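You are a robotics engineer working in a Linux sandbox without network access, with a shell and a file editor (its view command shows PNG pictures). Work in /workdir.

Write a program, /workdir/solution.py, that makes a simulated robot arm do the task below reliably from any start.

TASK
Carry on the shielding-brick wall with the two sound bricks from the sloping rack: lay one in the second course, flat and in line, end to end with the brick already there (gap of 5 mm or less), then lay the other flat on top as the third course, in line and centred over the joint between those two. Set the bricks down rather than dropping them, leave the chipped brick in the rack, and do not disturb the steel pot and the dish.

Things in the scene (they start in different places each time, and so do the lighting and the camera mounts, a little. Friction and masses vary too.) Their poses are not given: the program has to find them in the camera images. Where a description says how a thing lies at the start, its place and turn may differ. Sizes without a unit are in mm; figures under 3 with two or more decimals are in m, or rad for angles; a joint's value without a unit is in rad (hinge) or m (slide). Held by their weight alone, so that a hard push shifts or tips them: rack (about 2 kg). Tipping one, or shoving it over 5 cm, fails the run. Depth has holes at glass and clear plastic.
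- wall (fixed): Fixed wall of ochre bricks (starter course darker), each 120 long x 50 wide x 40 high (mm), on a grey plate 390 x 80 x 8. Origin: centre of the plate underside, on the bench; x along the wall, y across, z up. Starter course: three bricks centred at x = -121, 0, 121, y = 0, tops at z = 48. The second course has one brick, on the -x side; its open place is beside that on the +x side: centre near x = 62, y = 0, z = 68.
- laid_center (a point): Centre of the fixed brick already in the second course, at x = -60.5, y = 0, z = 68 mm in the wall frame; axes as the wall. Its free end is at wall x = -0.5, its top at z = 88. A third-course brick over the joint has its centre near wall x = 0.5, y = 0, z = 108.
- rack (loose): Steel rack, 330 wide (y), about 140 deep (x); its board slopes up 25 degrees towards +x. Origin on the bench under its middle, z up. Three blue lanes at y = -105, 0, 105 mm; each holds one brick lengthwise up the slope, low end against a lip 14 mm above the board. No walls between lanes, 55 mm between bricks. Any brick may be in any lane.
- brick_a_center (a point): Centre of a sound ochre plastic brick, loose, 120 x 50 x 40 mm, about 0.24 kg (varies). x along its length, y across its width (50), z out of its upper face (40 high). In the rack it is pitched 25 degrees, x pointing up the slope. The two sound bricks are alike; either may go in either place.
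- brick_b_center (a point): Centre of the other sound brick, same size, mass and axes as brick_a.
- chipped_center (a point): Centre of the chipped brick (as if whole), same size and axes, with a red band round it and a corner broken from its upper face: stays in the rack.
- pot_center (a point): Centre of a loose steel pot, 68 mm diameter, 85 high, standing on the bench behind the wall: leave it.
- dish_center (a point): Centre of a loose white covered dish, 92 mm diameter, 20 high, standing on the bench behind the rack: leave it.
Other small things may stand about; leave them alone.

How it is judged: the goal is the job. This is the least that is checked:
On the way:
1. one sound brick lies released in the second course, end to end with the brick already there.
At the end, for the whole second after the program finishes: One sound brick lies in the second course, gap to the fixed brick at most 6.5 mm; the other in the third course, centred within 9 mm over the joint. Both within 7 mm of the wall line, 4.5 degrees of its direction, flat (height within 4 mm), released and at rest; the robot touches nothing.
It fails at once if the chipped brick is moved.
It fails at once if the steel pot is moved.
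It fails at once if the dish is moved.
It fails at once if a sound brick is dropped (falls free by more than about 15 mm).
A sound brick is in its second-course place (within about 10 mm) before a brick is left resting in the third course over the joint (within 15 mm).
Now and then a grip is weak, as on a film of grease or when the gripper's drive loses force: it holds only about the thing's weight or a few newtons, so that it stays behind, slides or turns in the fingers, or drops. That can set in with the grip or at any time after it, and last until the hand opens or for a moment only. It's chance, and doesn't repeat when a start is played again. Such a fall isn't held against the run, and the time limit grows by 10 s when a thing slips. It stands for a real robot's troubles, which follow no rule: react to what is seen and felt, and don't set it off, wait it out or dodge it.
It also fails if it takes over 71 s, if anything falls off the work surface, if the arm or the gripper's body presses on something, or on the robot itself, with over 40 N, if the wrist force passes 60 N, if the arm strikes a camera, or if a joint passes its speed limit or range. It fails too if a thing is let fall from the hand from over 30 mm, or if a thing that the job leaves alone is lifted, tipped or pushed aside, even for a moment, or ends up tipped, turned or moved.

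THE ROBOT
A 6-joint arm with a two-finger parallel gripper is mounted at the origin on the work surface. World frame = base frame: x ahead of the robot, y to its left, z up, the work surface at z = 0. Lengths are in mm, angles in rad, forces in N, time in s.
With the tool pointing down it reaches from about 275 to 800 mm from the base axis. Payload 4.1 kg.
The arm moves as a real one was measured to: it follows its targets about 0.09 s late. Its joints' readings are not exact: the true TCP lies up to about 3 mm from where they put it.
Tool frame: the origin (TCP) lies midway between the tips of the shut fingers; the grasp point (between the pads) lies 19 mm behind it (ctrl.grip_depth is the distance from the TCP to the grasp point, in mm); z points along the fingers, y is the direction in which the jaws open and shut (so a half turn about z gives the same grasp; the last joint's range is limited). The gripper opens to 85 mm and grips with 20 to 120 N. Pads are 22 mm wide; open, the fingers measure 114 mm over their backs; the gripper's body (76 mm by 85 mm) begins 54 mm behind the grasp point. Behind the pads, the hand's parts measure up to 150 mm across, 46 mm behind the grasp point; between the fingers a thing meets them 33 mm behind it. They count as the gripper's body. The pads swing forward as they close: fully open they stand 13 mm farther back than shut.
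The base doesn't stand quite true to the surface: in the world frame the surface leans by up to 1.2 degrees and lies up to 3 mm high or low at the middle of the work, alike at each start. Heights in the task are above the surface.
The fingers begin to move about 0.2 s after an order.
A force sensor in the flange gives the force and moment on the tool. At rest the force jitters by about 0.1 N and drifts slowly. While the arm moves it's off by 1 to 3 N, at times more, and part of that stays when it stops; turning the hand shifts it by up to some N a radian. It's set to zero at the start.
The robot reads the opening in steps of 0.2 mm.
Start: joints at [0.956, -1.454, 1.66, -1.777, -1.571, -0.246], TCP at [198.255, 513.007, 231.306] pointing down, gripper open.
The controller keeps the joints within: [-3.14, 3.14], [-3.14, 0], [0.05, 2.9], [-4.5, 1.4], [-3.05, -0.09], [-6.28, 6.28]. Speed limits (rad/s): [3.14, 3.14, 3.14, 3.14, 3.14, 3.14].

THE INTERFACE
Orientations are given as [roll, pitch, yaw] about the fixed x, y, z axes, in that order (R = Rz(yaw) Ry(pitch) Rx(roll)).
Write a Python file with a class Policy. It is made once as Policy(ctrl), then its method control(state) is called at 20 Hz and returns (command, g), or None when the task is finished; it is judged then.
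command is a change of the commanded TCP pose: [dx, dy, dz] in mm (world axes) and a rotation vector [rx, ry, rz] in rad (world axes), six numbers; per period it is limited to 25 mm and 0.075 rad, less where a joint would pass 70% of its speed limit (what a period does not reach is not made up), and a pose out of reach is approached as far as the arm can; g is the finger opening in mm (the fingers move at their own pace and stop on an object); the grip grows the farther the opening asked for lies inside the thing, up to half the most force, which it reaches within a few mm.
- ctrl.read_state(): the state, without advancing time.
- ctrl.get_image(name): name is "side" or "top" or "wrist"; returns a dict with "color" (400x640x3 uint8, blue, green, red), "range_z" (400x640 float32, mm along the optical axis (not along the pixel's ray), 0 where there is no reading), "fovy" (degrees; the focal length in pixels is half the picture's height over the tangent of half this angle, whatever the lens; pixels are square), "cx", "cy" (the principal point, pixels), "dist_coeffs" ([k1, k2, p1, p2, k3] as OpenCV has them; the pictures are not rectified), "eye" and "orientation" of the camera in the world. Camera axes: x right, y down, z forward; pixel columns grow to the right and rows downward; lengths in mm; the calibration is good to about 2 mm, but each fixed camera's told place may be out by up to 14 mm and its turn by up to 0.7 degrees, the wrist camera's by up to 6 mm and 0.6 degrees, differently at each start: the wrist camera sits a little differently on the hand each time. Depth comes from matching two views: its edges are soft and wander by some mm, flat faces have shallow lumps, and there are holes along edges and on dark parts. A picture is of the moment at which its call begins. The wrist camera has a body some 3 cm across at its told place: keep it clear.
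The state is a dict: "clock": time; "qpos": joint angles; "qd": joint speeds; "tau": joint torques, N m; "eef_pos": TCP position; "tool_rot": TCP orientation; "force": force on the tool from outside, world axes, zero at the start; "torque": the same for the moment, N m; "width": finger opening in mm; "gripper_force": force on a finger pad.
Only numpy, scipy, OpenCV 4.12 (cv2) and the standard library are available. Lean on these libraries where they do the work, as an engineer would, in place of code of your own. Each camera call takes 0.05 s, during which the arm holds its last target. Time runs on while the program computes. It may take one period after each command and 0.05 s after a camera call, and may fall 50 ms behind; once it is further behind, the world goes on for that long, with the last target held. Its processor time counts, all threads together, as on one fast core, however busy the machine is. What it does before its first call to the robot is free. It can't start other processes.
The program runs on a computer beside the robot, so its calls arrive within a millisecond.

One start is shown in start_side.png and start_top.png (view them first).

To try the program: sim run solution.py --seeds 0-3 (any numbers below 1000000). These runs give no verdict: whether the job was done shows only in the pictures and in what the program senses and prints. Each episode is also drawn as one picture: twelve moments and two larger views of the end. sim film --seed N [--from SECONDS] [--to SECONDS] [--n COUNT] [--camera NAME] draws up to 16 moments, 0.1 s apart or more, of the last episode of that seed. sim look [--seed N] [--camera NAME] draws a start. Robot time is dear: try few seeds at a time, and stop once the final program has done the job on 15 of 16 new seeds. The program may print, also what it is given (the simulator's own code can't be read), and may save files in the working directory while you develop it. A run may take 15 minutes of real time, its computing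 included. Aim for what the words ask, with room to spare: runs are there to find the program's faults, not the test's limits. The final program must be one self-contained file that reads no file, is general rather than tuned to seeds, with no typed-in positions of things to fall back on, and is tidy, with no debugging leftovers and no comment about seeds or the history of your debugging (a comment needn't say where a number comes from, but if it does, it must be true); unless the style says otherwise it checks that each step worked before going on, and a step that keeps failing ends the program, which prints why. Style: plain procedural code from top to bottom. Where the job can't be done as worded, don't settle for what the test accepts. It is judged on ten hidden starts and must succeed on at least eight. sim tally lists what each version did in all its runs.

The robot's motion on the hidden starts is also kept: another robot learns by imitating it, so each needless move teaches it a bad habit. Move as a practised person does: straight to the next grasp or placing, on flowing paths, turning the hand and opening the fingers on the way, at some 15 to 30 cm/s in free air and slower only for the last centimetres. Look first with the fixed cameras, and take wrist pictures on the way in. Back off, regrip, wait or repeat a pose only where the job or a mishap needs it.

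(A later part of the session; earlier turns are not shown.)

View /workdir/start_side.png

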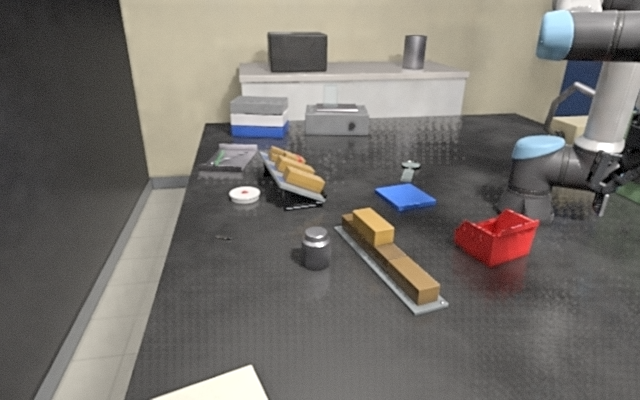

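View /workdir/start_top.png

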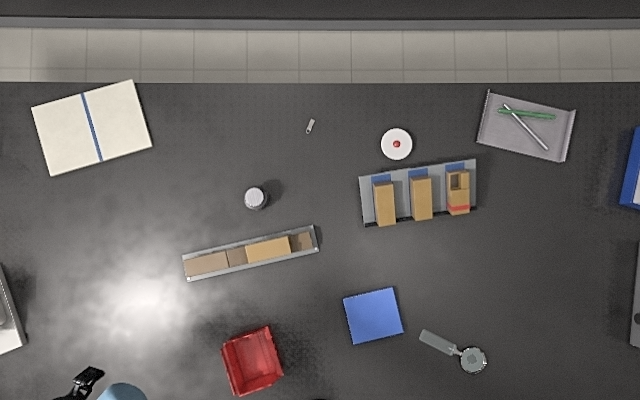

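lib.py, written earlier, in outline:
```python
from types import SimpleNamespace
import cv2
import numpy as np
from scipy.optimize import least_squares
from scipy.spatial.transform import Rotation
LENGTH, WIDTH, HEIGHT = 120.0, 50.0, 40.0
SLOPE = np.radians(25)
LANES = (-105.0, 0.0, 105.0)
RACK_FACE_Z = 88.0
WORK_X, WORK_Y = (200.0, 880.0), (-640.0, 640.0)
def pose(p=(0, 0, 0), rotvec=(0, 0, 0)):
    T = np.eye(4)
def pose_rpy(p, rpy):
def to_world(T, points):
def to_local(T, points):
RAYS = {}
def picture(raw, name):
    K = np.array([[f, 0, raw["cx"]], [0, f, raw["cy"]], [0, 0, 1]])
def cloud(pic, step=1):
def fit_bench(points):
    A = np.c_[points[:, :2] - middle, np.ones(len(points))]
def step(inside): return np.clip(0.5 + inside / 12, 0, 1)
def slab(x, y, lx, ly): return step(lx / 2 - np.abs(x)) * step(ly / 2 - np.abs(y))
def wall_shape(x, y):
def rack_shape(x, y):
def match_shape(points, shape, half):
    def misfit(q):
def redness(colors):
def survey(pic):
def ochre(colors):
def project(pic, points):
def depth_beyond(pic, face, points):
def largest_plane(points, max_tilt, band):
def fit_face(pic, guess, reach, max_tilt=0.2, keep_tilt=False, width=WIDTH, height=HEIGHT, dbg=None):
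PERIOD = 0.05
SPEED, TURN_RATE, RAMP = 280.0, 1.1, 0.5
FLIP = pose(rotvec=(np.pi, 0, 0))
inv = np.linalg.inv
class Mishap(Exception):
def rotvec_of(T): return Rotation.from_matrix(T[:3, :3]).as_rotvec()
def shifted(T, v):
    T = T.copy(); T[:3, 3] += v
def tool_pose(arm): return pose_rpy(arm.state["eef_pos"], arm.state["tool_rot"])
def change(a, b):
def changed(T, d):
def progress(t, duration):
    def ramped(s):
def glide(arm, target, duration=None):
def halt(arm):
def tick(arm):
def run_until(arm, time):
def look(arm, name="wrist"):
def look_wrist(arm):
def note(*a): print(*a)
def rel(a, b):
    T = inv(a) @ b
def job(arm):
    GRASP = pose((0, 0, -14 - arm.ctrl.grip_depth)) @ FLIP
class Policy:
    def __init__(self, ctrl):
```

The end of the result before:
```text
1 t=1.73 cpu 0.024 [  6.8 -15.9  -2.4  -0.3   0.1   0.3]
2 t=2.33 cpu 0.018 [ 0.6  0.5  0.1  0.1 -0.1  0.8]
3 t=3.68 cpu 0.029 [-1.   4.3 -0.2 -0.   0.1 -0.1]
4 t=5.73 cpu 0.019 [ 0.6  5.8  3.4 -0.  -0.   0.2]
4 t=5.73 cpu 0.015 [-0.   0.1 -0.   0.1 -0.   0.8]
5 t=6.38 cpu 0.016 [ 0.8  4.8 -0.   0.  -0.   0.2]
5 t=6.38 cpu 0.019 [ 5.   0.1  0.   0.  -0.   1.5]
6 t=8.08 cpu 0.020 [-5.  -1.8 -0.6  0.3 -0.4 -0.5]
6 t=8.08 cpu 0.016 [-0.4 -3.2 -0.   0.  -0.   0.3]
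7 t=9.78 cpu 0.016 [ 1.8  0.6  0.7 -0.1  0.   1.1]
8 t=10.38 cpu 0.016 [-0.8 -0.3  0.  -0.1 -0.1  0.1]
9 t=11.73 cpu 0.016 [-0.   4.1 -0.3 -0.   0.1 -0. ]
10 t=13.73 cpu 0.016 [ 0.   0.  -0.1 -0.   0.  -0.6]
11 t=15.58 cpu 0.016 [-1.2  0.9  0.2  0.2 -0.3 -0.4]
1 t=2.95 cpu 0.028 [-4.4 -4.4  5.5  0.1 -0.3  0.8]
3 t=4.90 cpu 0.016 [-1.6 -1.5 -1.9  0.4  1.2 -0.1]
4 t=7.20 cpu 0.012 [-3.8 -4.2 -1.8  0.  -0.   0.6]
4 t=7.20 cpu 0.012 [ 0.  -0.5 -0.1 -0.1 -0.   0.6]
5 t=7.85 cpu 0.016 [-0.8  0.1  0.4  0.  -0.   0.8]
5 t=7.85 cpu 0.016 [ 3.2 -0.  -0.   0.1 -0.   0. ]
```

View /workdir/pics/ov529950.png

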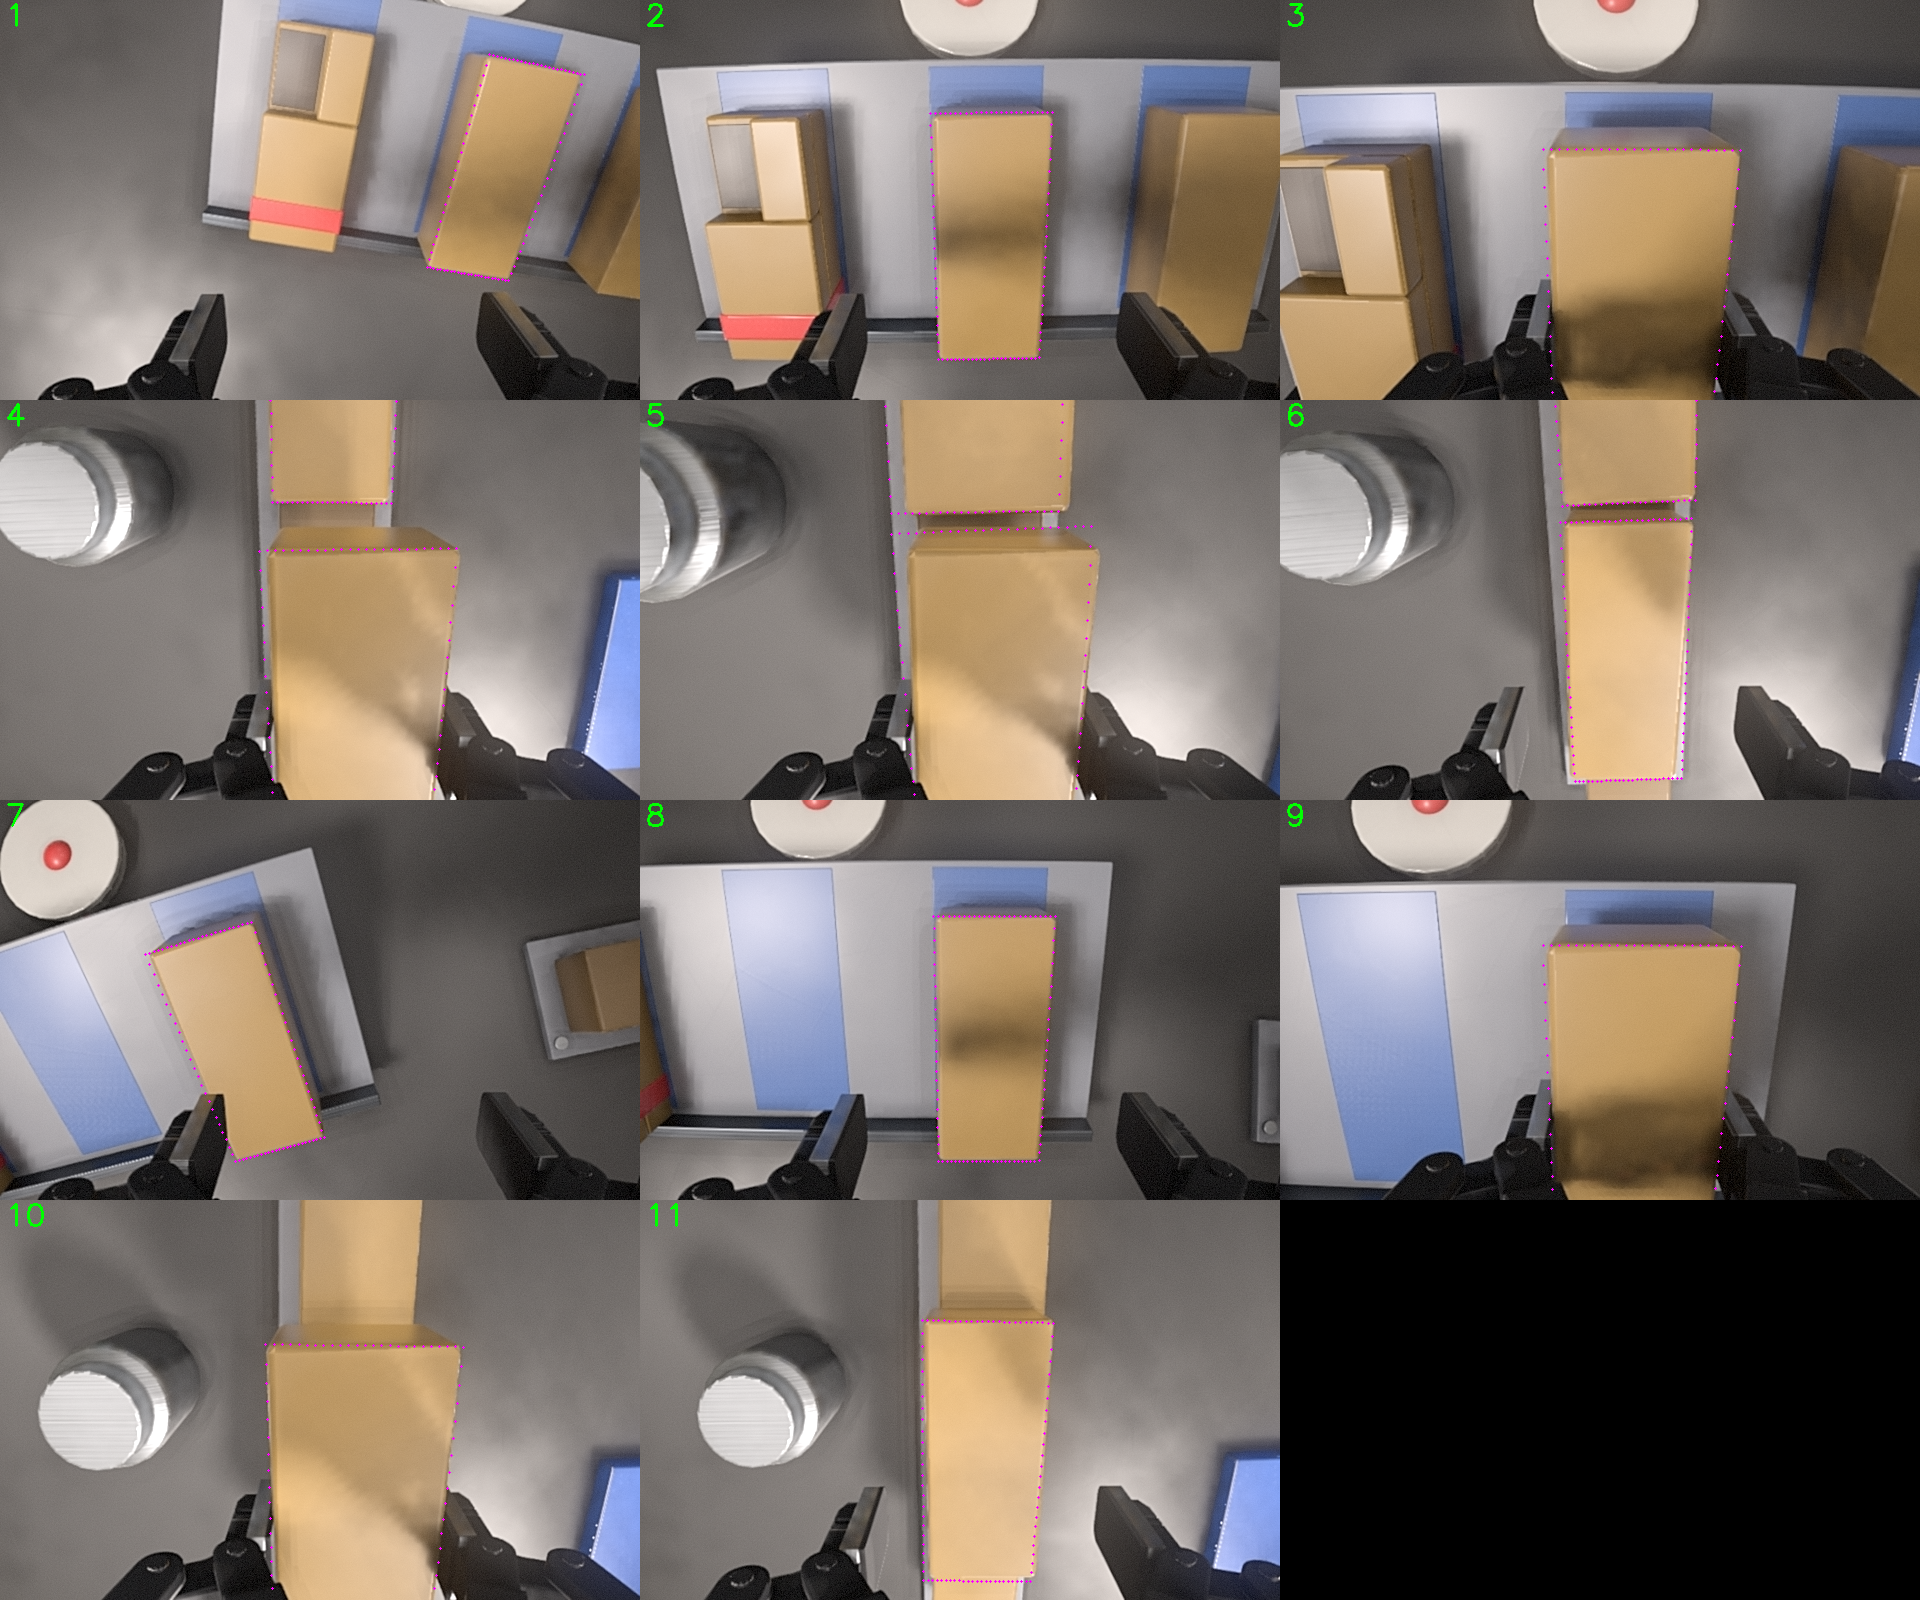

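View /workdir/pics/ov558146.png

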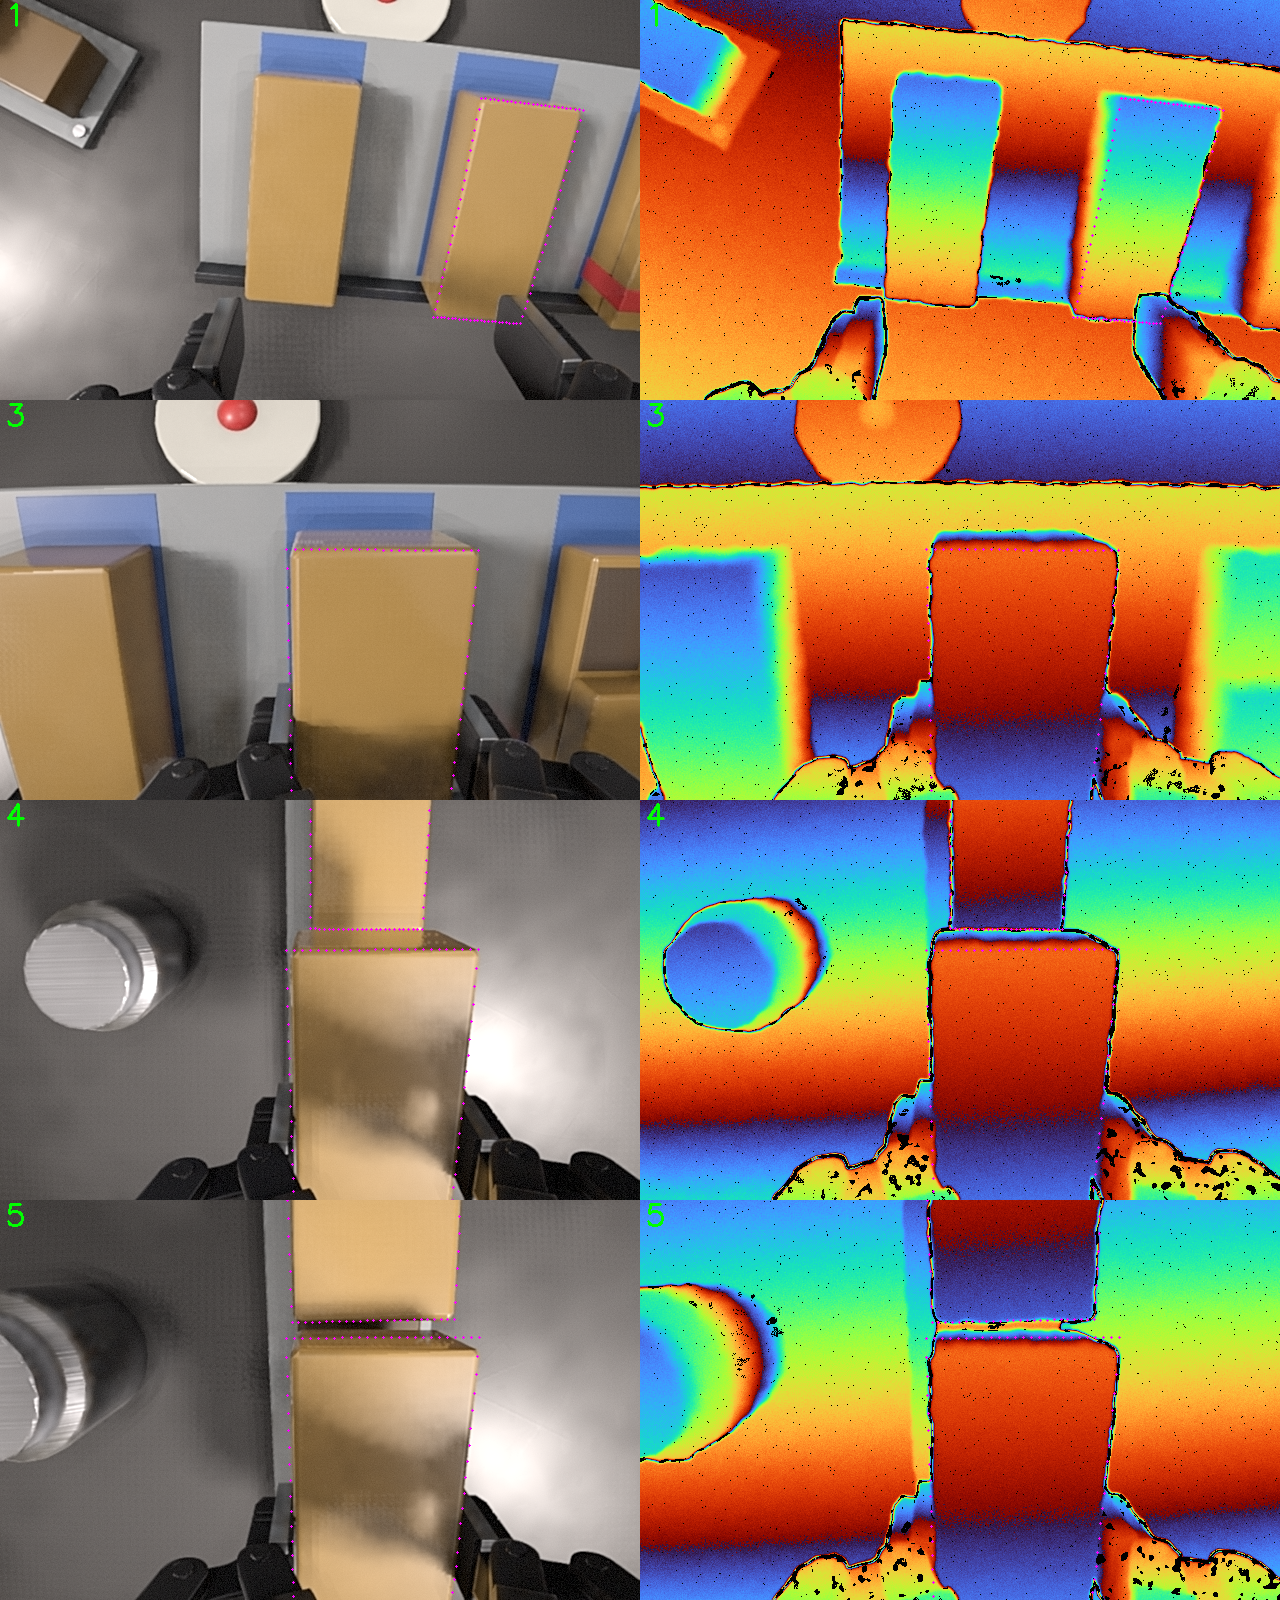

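```bash
cd /workdir; cat > tr.py <<'E'
import sys,pickle,numpy as np
np.set_printoptions(precision=1,suppress=True,linewidth=200)
log=pickle.load(open(f'data/log{sys.argv[1]}.pkl','rb')); a,b=map(float,sys.argv[2:4]); k=int(sys.argv[4]) if len(sys.argv)>4 else 1
S=log['st']
for i in range(1,len(S),k):
    s=S[i]
    if a<=s['clock']<=b: print('%.2f'%s['clock'],s['eef_pos'],s['sent']-s['eef_pos'],'v%4.0f'%(np.linalg.norm(s['eef_pos']-S[i-1]['eef_pos'])/(s['clock']-S[i-1]['clock'])),'F',s['force'],'w %.1f g %.0f gf %.1f'%(s['width'],s['g'],s['gripper_force']))
E
python3 tr.py 558146 3.6 9.6
cat > pr.py <<'E'
from lib import *
import pickle
np.set_printoptions(precision=1,suppress=True,linewidth=250)
rows=[]
for tag,ids in (('558146',(2,3,4,5,6,10)),('529950',(2,3,4,5,6,10))):
  log=pickle.load(open(f'data/log{tag}.pkl','rb'))
  for i in ids:
    raw=log['pics'][i][1]; z=raw['range_z'];d=cv2.applyColorMap((z*6%256).astype('u1'),cv2.COLORMAP_TURBO); d[z==0]=0
    e=cv2.Canny(cv2.GaussianBlur(raw['color'],(0,0),1),15,40); d[e>0]=255
    rows.append(cv2.resize(np.hstack([raw['color'][80:180,245:485],d[80:180,245:485]]),None,fx=2,fy=2,interpolation=cv2.INTER_NEAREST))
cv2.imwrite('pics/a.png',np.hstack([np.vstack(rows[:6]),np.vstack(rows[6:])]))
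E
python3 pr.py
```

View /workdir/pics/a.png

```text
3.65 [ 495.9 -150.3  121.6] [ 3.9  0.5 -8.2] v 104 F [ 2.6 -3.3  2.7] w 85.0 g 85 gf 0.0
3.70 [ 498.5 -150.2  116.8] [  4.9   0.9 -11.5] v 109 F [ 3.1 -3.5  3.4] w 85.0 g 85 gf 0.0
3.75 [ 501.7 -149.7  109.8] [  5.3   1.  -12.6] v 154 F [ 3.2 -3.   1.7] w 85.0 g 85 gf 0.0
3.80 [ 505.2 -149.2  102. ] [  5.3   1.  -12.4] v 171 F [ 3.7 -3.8  2.6] w 85.0 g 85 gf 0.0
3.85 [ 508.5 -148.6   94.2] [  5.    0.9 -11.4] v 170 F [ 3.6 -3.7  2.4] w 85.0 g 85 gf 0.0
3.90 [ 511.6 -148.    87. ] [  4.4   0.7 -10. ] v 159 F [ 3.9 -3.7  1.1] w 85.0 g 85 gf 0.0
3.95 [ 514.4 -147.5   80.5] [ 3.8  0.6 -8.3] v 140 F [ 3.4 -3.   1.4] w 85.0 g 85 gf 0.0
4.00 [ 516.7 -147.1   75.1] [ 3.   0.4 -6.3] v 118 F [ 3.  -2.5  1.6] w 85.0 g 85 gf 0.0
4.05 [ 518.6 -146.8   70.9] [ 2.2  0.2 -4.4] v  92 F [ 3.8 -2.9  1.3] w 85.0 g 35 gf 0.0
4.10 [ 519.9 -146.6   68. ] [ 1.4  0.1 -2.6] v  65 F [ 3.8 -3.4  1.5] w 85.0 g 35 gf 0.0
4.15 [ 520.7 -146.5   66.1] [ 0.8 -0.  -1.2] v  41 F [ 3.8 -2.9  1.8] w 85.0 g 35 gf 0.0
4.20 [ 521.2 -146.5   65.3] [ 0.4 -0.  -0.4] v  20 F [ 3.8 -2.9  2.2] w 85.0 g 35 gf 0.0
4.25 [ 521.4 -146.5   64.8] [ 0.1 -0.1 -0. ] v   9 F [ 4.1 -3.1  2.2] w 79.4 g 35 gf 0.0
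4.30 [ 521.5 -146.5   64.8] [ 0.1 -0.1  0.1] v   2 F [ 4.  -3.1  2.1] w 72.8 g 35 gf 0.0
4.35 [ 521.5 -146.5   64.8] [ 0.  -0.1  0. ] v   1 F [ 3.9 -3.3  2.1] w 65.8 g 35 gf 0.0
4.40 [ 521.5 -146.5   64.8] [-0. -0.  0.] v   1 F [ 3.7 -3.1  2.1] w 58.7 g 35 gf 0.0
4.45 [ 521.5 -146.4   64.8] [-0.  -0.1 -0. ] v   2 F [ 3.8 -1.2  2.6] w 51.2 g 35 gf 0.5
4.50 [ 521.7 -146.5   65.1] [-0.2  0.  -0.3] v   7 F [ 6.  -3.2  2.1] w 49.1 g 35 gf 64.0
4.55 [ 521.8 -146.5   65.1] [-0.2  0.  -0.1] v   0 F [ 6.1 -2.9  3.3] w 49.1 g 35 gf 64.2
4.60 [ 521.7 -146.5   65.1] [-0.2  0.   0.6] v   1 F [ 6.9 -3.6  0.9] w 49.1 g 35 gf 64.1
4.65 [ 521.6 -146.4   65.5] [-0.  -0.   2.2] v   8 F [ 5.7 -3.1 -0.9] w 49.1 g 35 gf 64.0
4.70 [ 521.3 -146.3   66.6] [ 0.3 -0.1  4.8] v  23 F [ 3.3 -3.2 -1.4] w 49.1 g 35 gf 63.7
4.75 [ 521.3 -146.2   69.3] [ 0.4 -0.1  7.6] v  53 F [ 3.6 -4.  -1.3] w 49.6 g 35 gf 30.3
4.80 [ 521.3 -146.2   73.7] [ 0.5 -0.  10.7] v  89 F [ 3.3 -3.6 -2.7] w 49.0 g 35 gf 68.4
4.85 [ 521.3 -146.1   80. ] [ 0.5  0.1 13.4] v 126 F [ 3.7 -4.2 -2.5] w 49.0 g 35 gf 68.4
4.90 [ 521.4 -146.    88.1] [ 0.5  0.1 15.7] v 162 F [ 3.8 -3.5 -1.9] w 49.0 g 35 gf 68.4
5.00 [ 522.  -146.   102.8] [ 0.   0.4 12. ] v 147 F [ 3.7 -3.9 -2.7] w 49.0 g 35 gf 68.5
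5.05 [ 521.7 -145.5  109.5] [ 0.6  0.9 16.2] v 134 F [ 3.4 -3.8 -2.9] w 49.0 g 35 gf 68.5
5.10 [ 521.9 -144.8  119.2] [ 0.8  2.5 16.8] v 194 F [ 2.4 -4.  -1.9] w 49.0 g 35 gf 68.5
5.15 [ 522.3 -143.3  129.5] [ 0.9  4.9 15.4] v 210 F [ 1.8 -5.  -0.9] w 49.0 g 35 gf 68.5
5.20 [ 523.  -140.4  139.2] [ 1.2  7.9 13. ] v 202 F [ 3.4 -5.6 -0.8] w 49.0 g 35 gf 68.5
5.25 [ 523.7 -135.5  147.4] [ 1.6 11.1 10. ] v 191 F [ 3.1 -7.   0.4] w 49.0 g 35 gf 68.5
5.30 [ 524.8 -128.7  153.8] [ 2.  14.4  6.9] v 188 F [ 4.5 -5.2 -0.4] w 49.0 g 35 gf 68.5
5.35 [ 526.1 -119.8  158.1] [ 2.4 17.3  4. ] v 200 F [ 3.7 -5.3  1.6] w 49.0 g 35 gf 68.6
5.40 [ 527.7 -109.1  160.7] [ 2.7 19.6  1.6] v 223 F [ 3.  -5.  -1.2] w 49.0 g 35 gf 68.6
5.45 [529.4 -96.8 161.7] [ 2.9 21.   0.2] v 248 F [ 3.3 -5.   0.3] w 49.0 g 35 gf 68.6
5.50 [531.2 -83.6 161.7] [ 3.1 21.6 -0.4] v 267 F [ 3.1 -5.6 -0.8] w 49.0 g 35 gf 68.7
5.55 [533.1 -70.  161.2] [ 3.1 21.7 -0.5] v 276 F [ 3.9 -4.3  0.7] w 49.0 g 35 gf 68.7
5.60 [535.1 -56.2 160.7] [ 3.2 21.7 -0.5] v 279 F [ 3.6 -4.9 -0.3] w 49.0 g 35 gf 68.7
5.65 [537.  -42.4 160.1] [ 3.2 21.7 -0.5] v 279 F [ 3.2 -5.9 -0.1] w 49.0 g 35 gf 68.7
5.70 [539.  -28.6 159.5] [ 3.2 21.7 -0.6] v 279 F [ 4.2 -6.3 -0.8] w 49.0 g 35 gf 68.7
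5.75 [541.  -14.8 158.9] [ 3.2 21.6 -0.6] v 279 F [ 4.2 -6.6 -0.6] w 49.0 g 35 gf 68.7
5.80 [543.   -1.  158.3] [ 3.2 21.6 -0.6] v 279 F [ 4.  -6.6 -1. ] w 49.0 g 35 gf 68.7
5.85 [545.   12.8 157.8] [ 3.2 21.6 -0.6] v 279 F [ 4.1 -7.  -1.5] w 49.0 g 35 gf 68.6
5.90 [546.9  26.6 157.2] [ 3.2 21.7 -0.6] v 279 F [ 3.2 -8.8 -0.2] w 49.0 g 35 gf 68.6
5.95 [548.9  40.4 156.6] [ 3.2 21.7 -0.6] v 279 F [ 4.9 -7.4 -0.7] w 49.0 g 35 gf 68.6
6.00 [550.9  54.1 156. ] [ 3.2 21.7 -0.6] v 279 F [ 4.8 -6.9 -1.1] w 49.0 g 35 gf 68.6
6.05 [552.9  67.9 155.5] [ 3.2 21.7 -0.6] v 279 F [ 3.4 -7.9 -1.2] w 49.0 g 35 gf 68.6
6.10 [554.9  81.7 154.9] [ 3.1 21.7 -0.6] v 279 F [ 3.6 -7.3 -0.8] w 49.0 g 35 gf 68.6
6.15 [556.9  95.5 154.3] [ 3.1 21.7 -0.6] v 278 F [ 3.2 -7.9 -0.8] w 49.0 g 35 gf 68.6
6.20 [558.8 109.3 153.7] [ 3.1 21.7 -0.7] v 279 F [ 3.3 -8.9 -1.2] w 49.0 g 35 gf 68.6
6.25 [560.8 123.1 153.2] [ 3.1 21.7 -0.7] v 279 F [ 2.1 -9.  -1.3] w 49.0 g 35 gf 68.6
6.30 [562.8 136.8 152.6] [ 3.1 21.7 -0.7] v 279 F [  1.5 -10.   -1.5] w 49.0 g 35 gf 68.6
6.35 [564.8 150.6 152. ] [ 3.1 21.7 -0.7] v 279 F [ 2.2 -9.8 -0.9] w 49.0 g 35 gf 68.6
6.40 [566.8 164.4 151.4] [ 3.1 21.7 -0.7] v 279 F [ 1.9 -9.7 -2.3] w 49.0 g 35 gf 68.6
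6.45 [568.8 178.2 150.8] [ 3.1 21.7 -0.7] v 279 F [ 1.8 -9.3 -2.1] w 49.0 g 35 gf 68.6
6.50 [570.8 192.  150.3] [ 3.1 21.7 -0.7] v 279 F [  0.5 -10.5  -2.4] w 49.0 g 35 gf 68.6
6.55 [572.7 205.8 149.7] [ 3.1 21.7 -0.7] v 278 F [  0.2 -11.   -2.3] w 49.0 g 35 gf 68.6
6.60 [574.7 219.6 149.1] [ 3.  21.7 -0.7] v 279 F [  1.  -11.3  -2.2] w 49.0 g 35 gf 68.6
6.65 [576.7 233.3 148.5] [ 3.1 21.7 -0.7] v 279 F [  2.1 -10.9  -2.6] w 49.0 g 35 gf 68.6
6.70 [578.7 247.1 147.9] [ 3.1 21.7 -0.7] v 279 F [  2.4 -10.5  -1.7] w 49.0 g 35 gf 68.6
6.75 [580.6 260.9 147.3] [ 3.1 21.7 -0.7] v 279 F [  0.5 -10.8  -1.9] w 49.0 g 35 gf 68.6
6.80 [582.6 274.7 146.8] [ 3.  21.6 -0.7] v 278 F [ -0.4 -10.8  -2.8] w 49.0 g 35 gf 68.6
6.85 [584.6 288.4 146.2] [ 3.  21.2 -0.7] v 277 F [  1.1 -10.6  -1.5] w 49.0 g 35 gf 68.6
6.90 [586.5 301.8 145.6] [ 2.8 19.8 -0.7] v 271 F [ -0.8 -10.9  -0.1] w 49.0 g 35 gf 68.6
6.95 [588.3 314.4 145. ] [ 2.5 17.7 -0.9] v 255 F [ -1.1 -10.5  -1.8] w 49.0 g 35 gf 68.6
7.00 [589.9 325.7 144.2] [ 2.1 14.9 -1.5] v 228 F [-0.7 -9.8 -2.4] w 49.0 g 35 gf 68.6
7.05 [591.2 335.2 143.1] [ 1.6 11.6 -2.4] v 194 F [ -0.9 -10.3  -1.5] w 49.0 g 35 gf 68.6
7.10 [592.3 342.7 141.4] [ 1.2  8.3 -3.5] v 155 F [-1.  -9.1 -1.6] w 49.0 g 35 gf 68.6
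7.15 [593.  348.1 139. ] [ 0.8  5.2 -4.4] v 119 F [-1.  -9.8 -1.4] w 49.0 g 35 gf 68.6
7.20 [593.5 351.5 136.1] [ 0.4  2.7 -5. ] v  91 F [-1.  -9.3 -2.5] w 49.0 g 35 gf 68.6
7.30 [593.6 354.  130.9] [ 0.2  0.5 -3.4] v  58 F [ -1.2 -11.4  -2.6] w 49.0 g 35 gf 68.6
7.35 [593.7 354.5 128.7] [-0.3  1.  -5.2] v  44 F [ -0.8 -11.3  -1.4] w 49.0 g 35 gf 68.6
7.40 [593.5 355.1 125.3] [-0.8  2.3 -6.3] v  69 F [ -1.1 -11.6  -1.5] w 49.0 g 35 gf 68.6
7.45 [593.  356.5 121.2] [-1.2  3.3 -7.2] v  87 F [ -0.9 -11.6  -2.5] w 49.0 g 35 gf 68.6
7.50 [592.3 358.4 116.6] [-1.2  3.2 -7.9] v 102 F [ -1.1 -10.6  -1.6] w 49.0 g 35 gf 68.6
7.55 [591.5 360.4 111.4] [-0.8  2.1 -8.5] v 111 F [-1.2 -9.8 -2.2] w 49.0 g 35 gf 68.6
7.60 [590.9 361.7 105.9] [-0.3  0.8 -9.1] v 115 F [ -1.2 -10.2  -2.7] w 49.0 g 35 gf 68.6
7.65 [590.6 362.4 100. ] [-0.1  0.  -9.7] v 119 F [ -1.7 -10.9  -2.2] w 49.0 g 35 gf 68.6
7.70 [590.4 362.5  93.7] [ 0.  -0.2 -9.9] v 127 F [ -1.4 -10.4  -2.9] w 49.0 g 35 gf 68.6
7.75 [590.3 362.4  87.2] [ 0.1 -0.2 -9.5] v 129 F [ -1.6 -10.7  -2.6] w 49.0 g 35 gf 68.6
7.80 [590.3 362.2  80.9] [ 0.1 -0.1 -8.4] v 125 F [ -1.2 -10.4  -2.8] w 49.0 g 35 gf 68.6
7.85 [590.2 362.   75.3] [ 0.1 -0.  -6.7] v 113 F [ -0.9 -10.9  -2.8] w 49.0 g 35 gf 68.6
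7.95 [589.9 361.9  68.5] [ 0.3  0.1 -2.6] v  68 F [ -1.7 -10.8  -2.8] w 49.0 g 35 gf 68.6
8.00 [590.1 361.9  66.7] [ 0.1  0.  -2.7] v  35 F [ -1.7 -10.8  -2.1] w 49.0 g 35 gf 68.6
8.05 [590.  361.9  64.8] [-0.   0.  -2.2] v  39 F [ -1.  -10.2  -2.9] w 49.0 g 35 gf 68.6
8.10 [589.9 361.9  63.1] [-0.1  0.1 -1.9] v  35 F [ -0.8 -10.1  -2.3] w 49.0 g 35 gf 68.6
8.15 [589.7 362.   61.6] [-0.2  0.1 -2.1] v  29 F [ -1.5 -10.7  -2.3] w 49.0 g 35 gf 68.6
8.20 [589.4 362.   60.1] [-0.3  0.1 -2.3] v  31 F [ -1.4 -10.9  -2.1] w 49.0 g 35 gf 68.6
8.25 [589.1 362.   58.4] [-0.3  0.1 -2.2] v  34 F [ -1.7 -11.5  -1.9] w 49.0 g 35 gf 68.6
8.30 [588.8 362.1  56.8] [-0.1  0.1 -1.9] v  33 F [ -1.4 -11.   -2.3] w 49.0 g 35 gf 68.6
8.35 [588.6 362.   55.4] [ 0.   0.1 -1.3] v  29 F [ -1.9 -11.6  -1.8] w 49.0 g 35 gf 68.6
8.40 [588.4 362.   54.3] [ 0.1  0.1 -0.7] v  22 F [ -1.8 -11.1  -2.3] w 49.0 g 35 gf 68.6
8.45 [588.4 362.   53.6] [ 0.2  0.1 -0.5] v  15 F [ -1.7 -10.7  -2. ] w 49.0 g 35 gf 68.6
8.50 [588.4 362.   53.1] [ 0.2  0.1 -0.4] v  10 F [ -1.8 -11.4   0.5] w 49.0 g 35 gf 69.0
8.55 [588.6 362.1  52.9] [ 0.  -0.  -0.7] v   5 F [ -2.7 -11.6   3.2] w 49.0 g 35 gf 69.4
8.60 [588.7 362.2  52.9] [-0.1 -0.1  0.1] v   3 F [ -2.9 -11.8   5. ] w 49.0 g 72 gf 69.6
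8.65 [588.7 362.2  53. ] [-0.1 -0.1 -0. ] v   2 F [ -0.9 -10.8   0.6] w 49.0 g 72 gf 69.2
8.70 [588.7 362.2  53. ] [-0.1 -0.1 -0.1] v   1 F [ -0.7 -10.5   0.1] w 49.0 g 72 gf 69.1
8.75 [588.7 362.2  53. ] [-0.1 -0.1 -0.1] v   1 F [ -0.9 -10.5  -0. ] w 49.0 g 72 gf 69.1
8.80 [588.6 362.1  52.9] [-0. -0. -0.] v   3 F [ -1.3 -11.    0.5] w 54.9 g 72 gf 0.0
8.85 [588.6 362.1  52.9] [ 0. -0.  0.] v   1 F [ -1.3 -10.9   0.3] w 62.1 g 72 gf 0.0
8.90 [588.6 362.1  52.9] [ 0.  -0.   0.1] v   1 F [ -1.6 -10.9   0.2] w 69.2 g 72 gf 0.0
8.95 [588.5 362.1  53. ] [0.  0.  0.7] v   2 F [ -1.8 -11.    0.3] w 71.9 g 72 gf 0.0
9.00 [588.5 362.1  53.4] [0.1 0.1 2.1] v   8 F [ -1.6 -11.2   0.1] w 71.9 g 72 gf 0.0
9.05 [588.5 362.1  54.7] [0.1 0.1 4.2] v  25 F [ -2.1 -11.6  -0.9] w 72.1 g 72 gf 0.0
9.10 [588.4 362.1  57.1] [0.2 0.2 6.7] v  49 F [ -1.8 -10.9  -1.2] w 72.1 g 72 gf 0.0
9.15 [588.4 362.2  61.1] [0.3 0.2 9.4] v  80 F [ -1.  -10.6  -0.9] w 72.1 g 72 gf 0.0
9.20 [588.5 362.3  66.8] [ 0.3  0.3 11.9] v 114 F [ -1.2 -11.5  -1.1] w 72.1 g 72 gf 0.0
9.25 [588.6 362.4  74.1] [ 0.3  0.3 13.9] v 145 F [ -1.3 -10.9  -0.6] w 72.1 g 72 gf 0.0
9.30 [588.7 362.6  82.7] [ 0.2  0.3 15.2] v 172 F [ -1.3 -11.1  -1.1] w 72.1 g 72 gf 0.0
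9.35 [588.9 362.8  92.2] [ 0.2  0.3 15.6] v 190 F [ -0.4 -10.8  -1. ] w 72.1 g 72 gf 0.0
9.40 [589. 363. 102.] [ 0.1  0.2 15.1] v 197 F [ -2.3 -11.3   0.3] w 72.1 g 72 gf 0.0
9.45 [589.2 363.2 111.6] [ 0.   0.2 13.7] v 192 F [ -1.2 -10.8   0.7] w 72.1 g 72 gf 0.0
9.55 [589.6 363.5 124.9] [-0.3 -0.1  7.1] v 133 F [ -1.4 -10.8  -0.3] w 72.1 g 85 gf 0.0
9.60 [589.2 363.4 129. ] [-0.1 -0.5  8. ] v  82 F [ -1.  -11.4   0. ] w 72.1 g 85 gf 0.0
```

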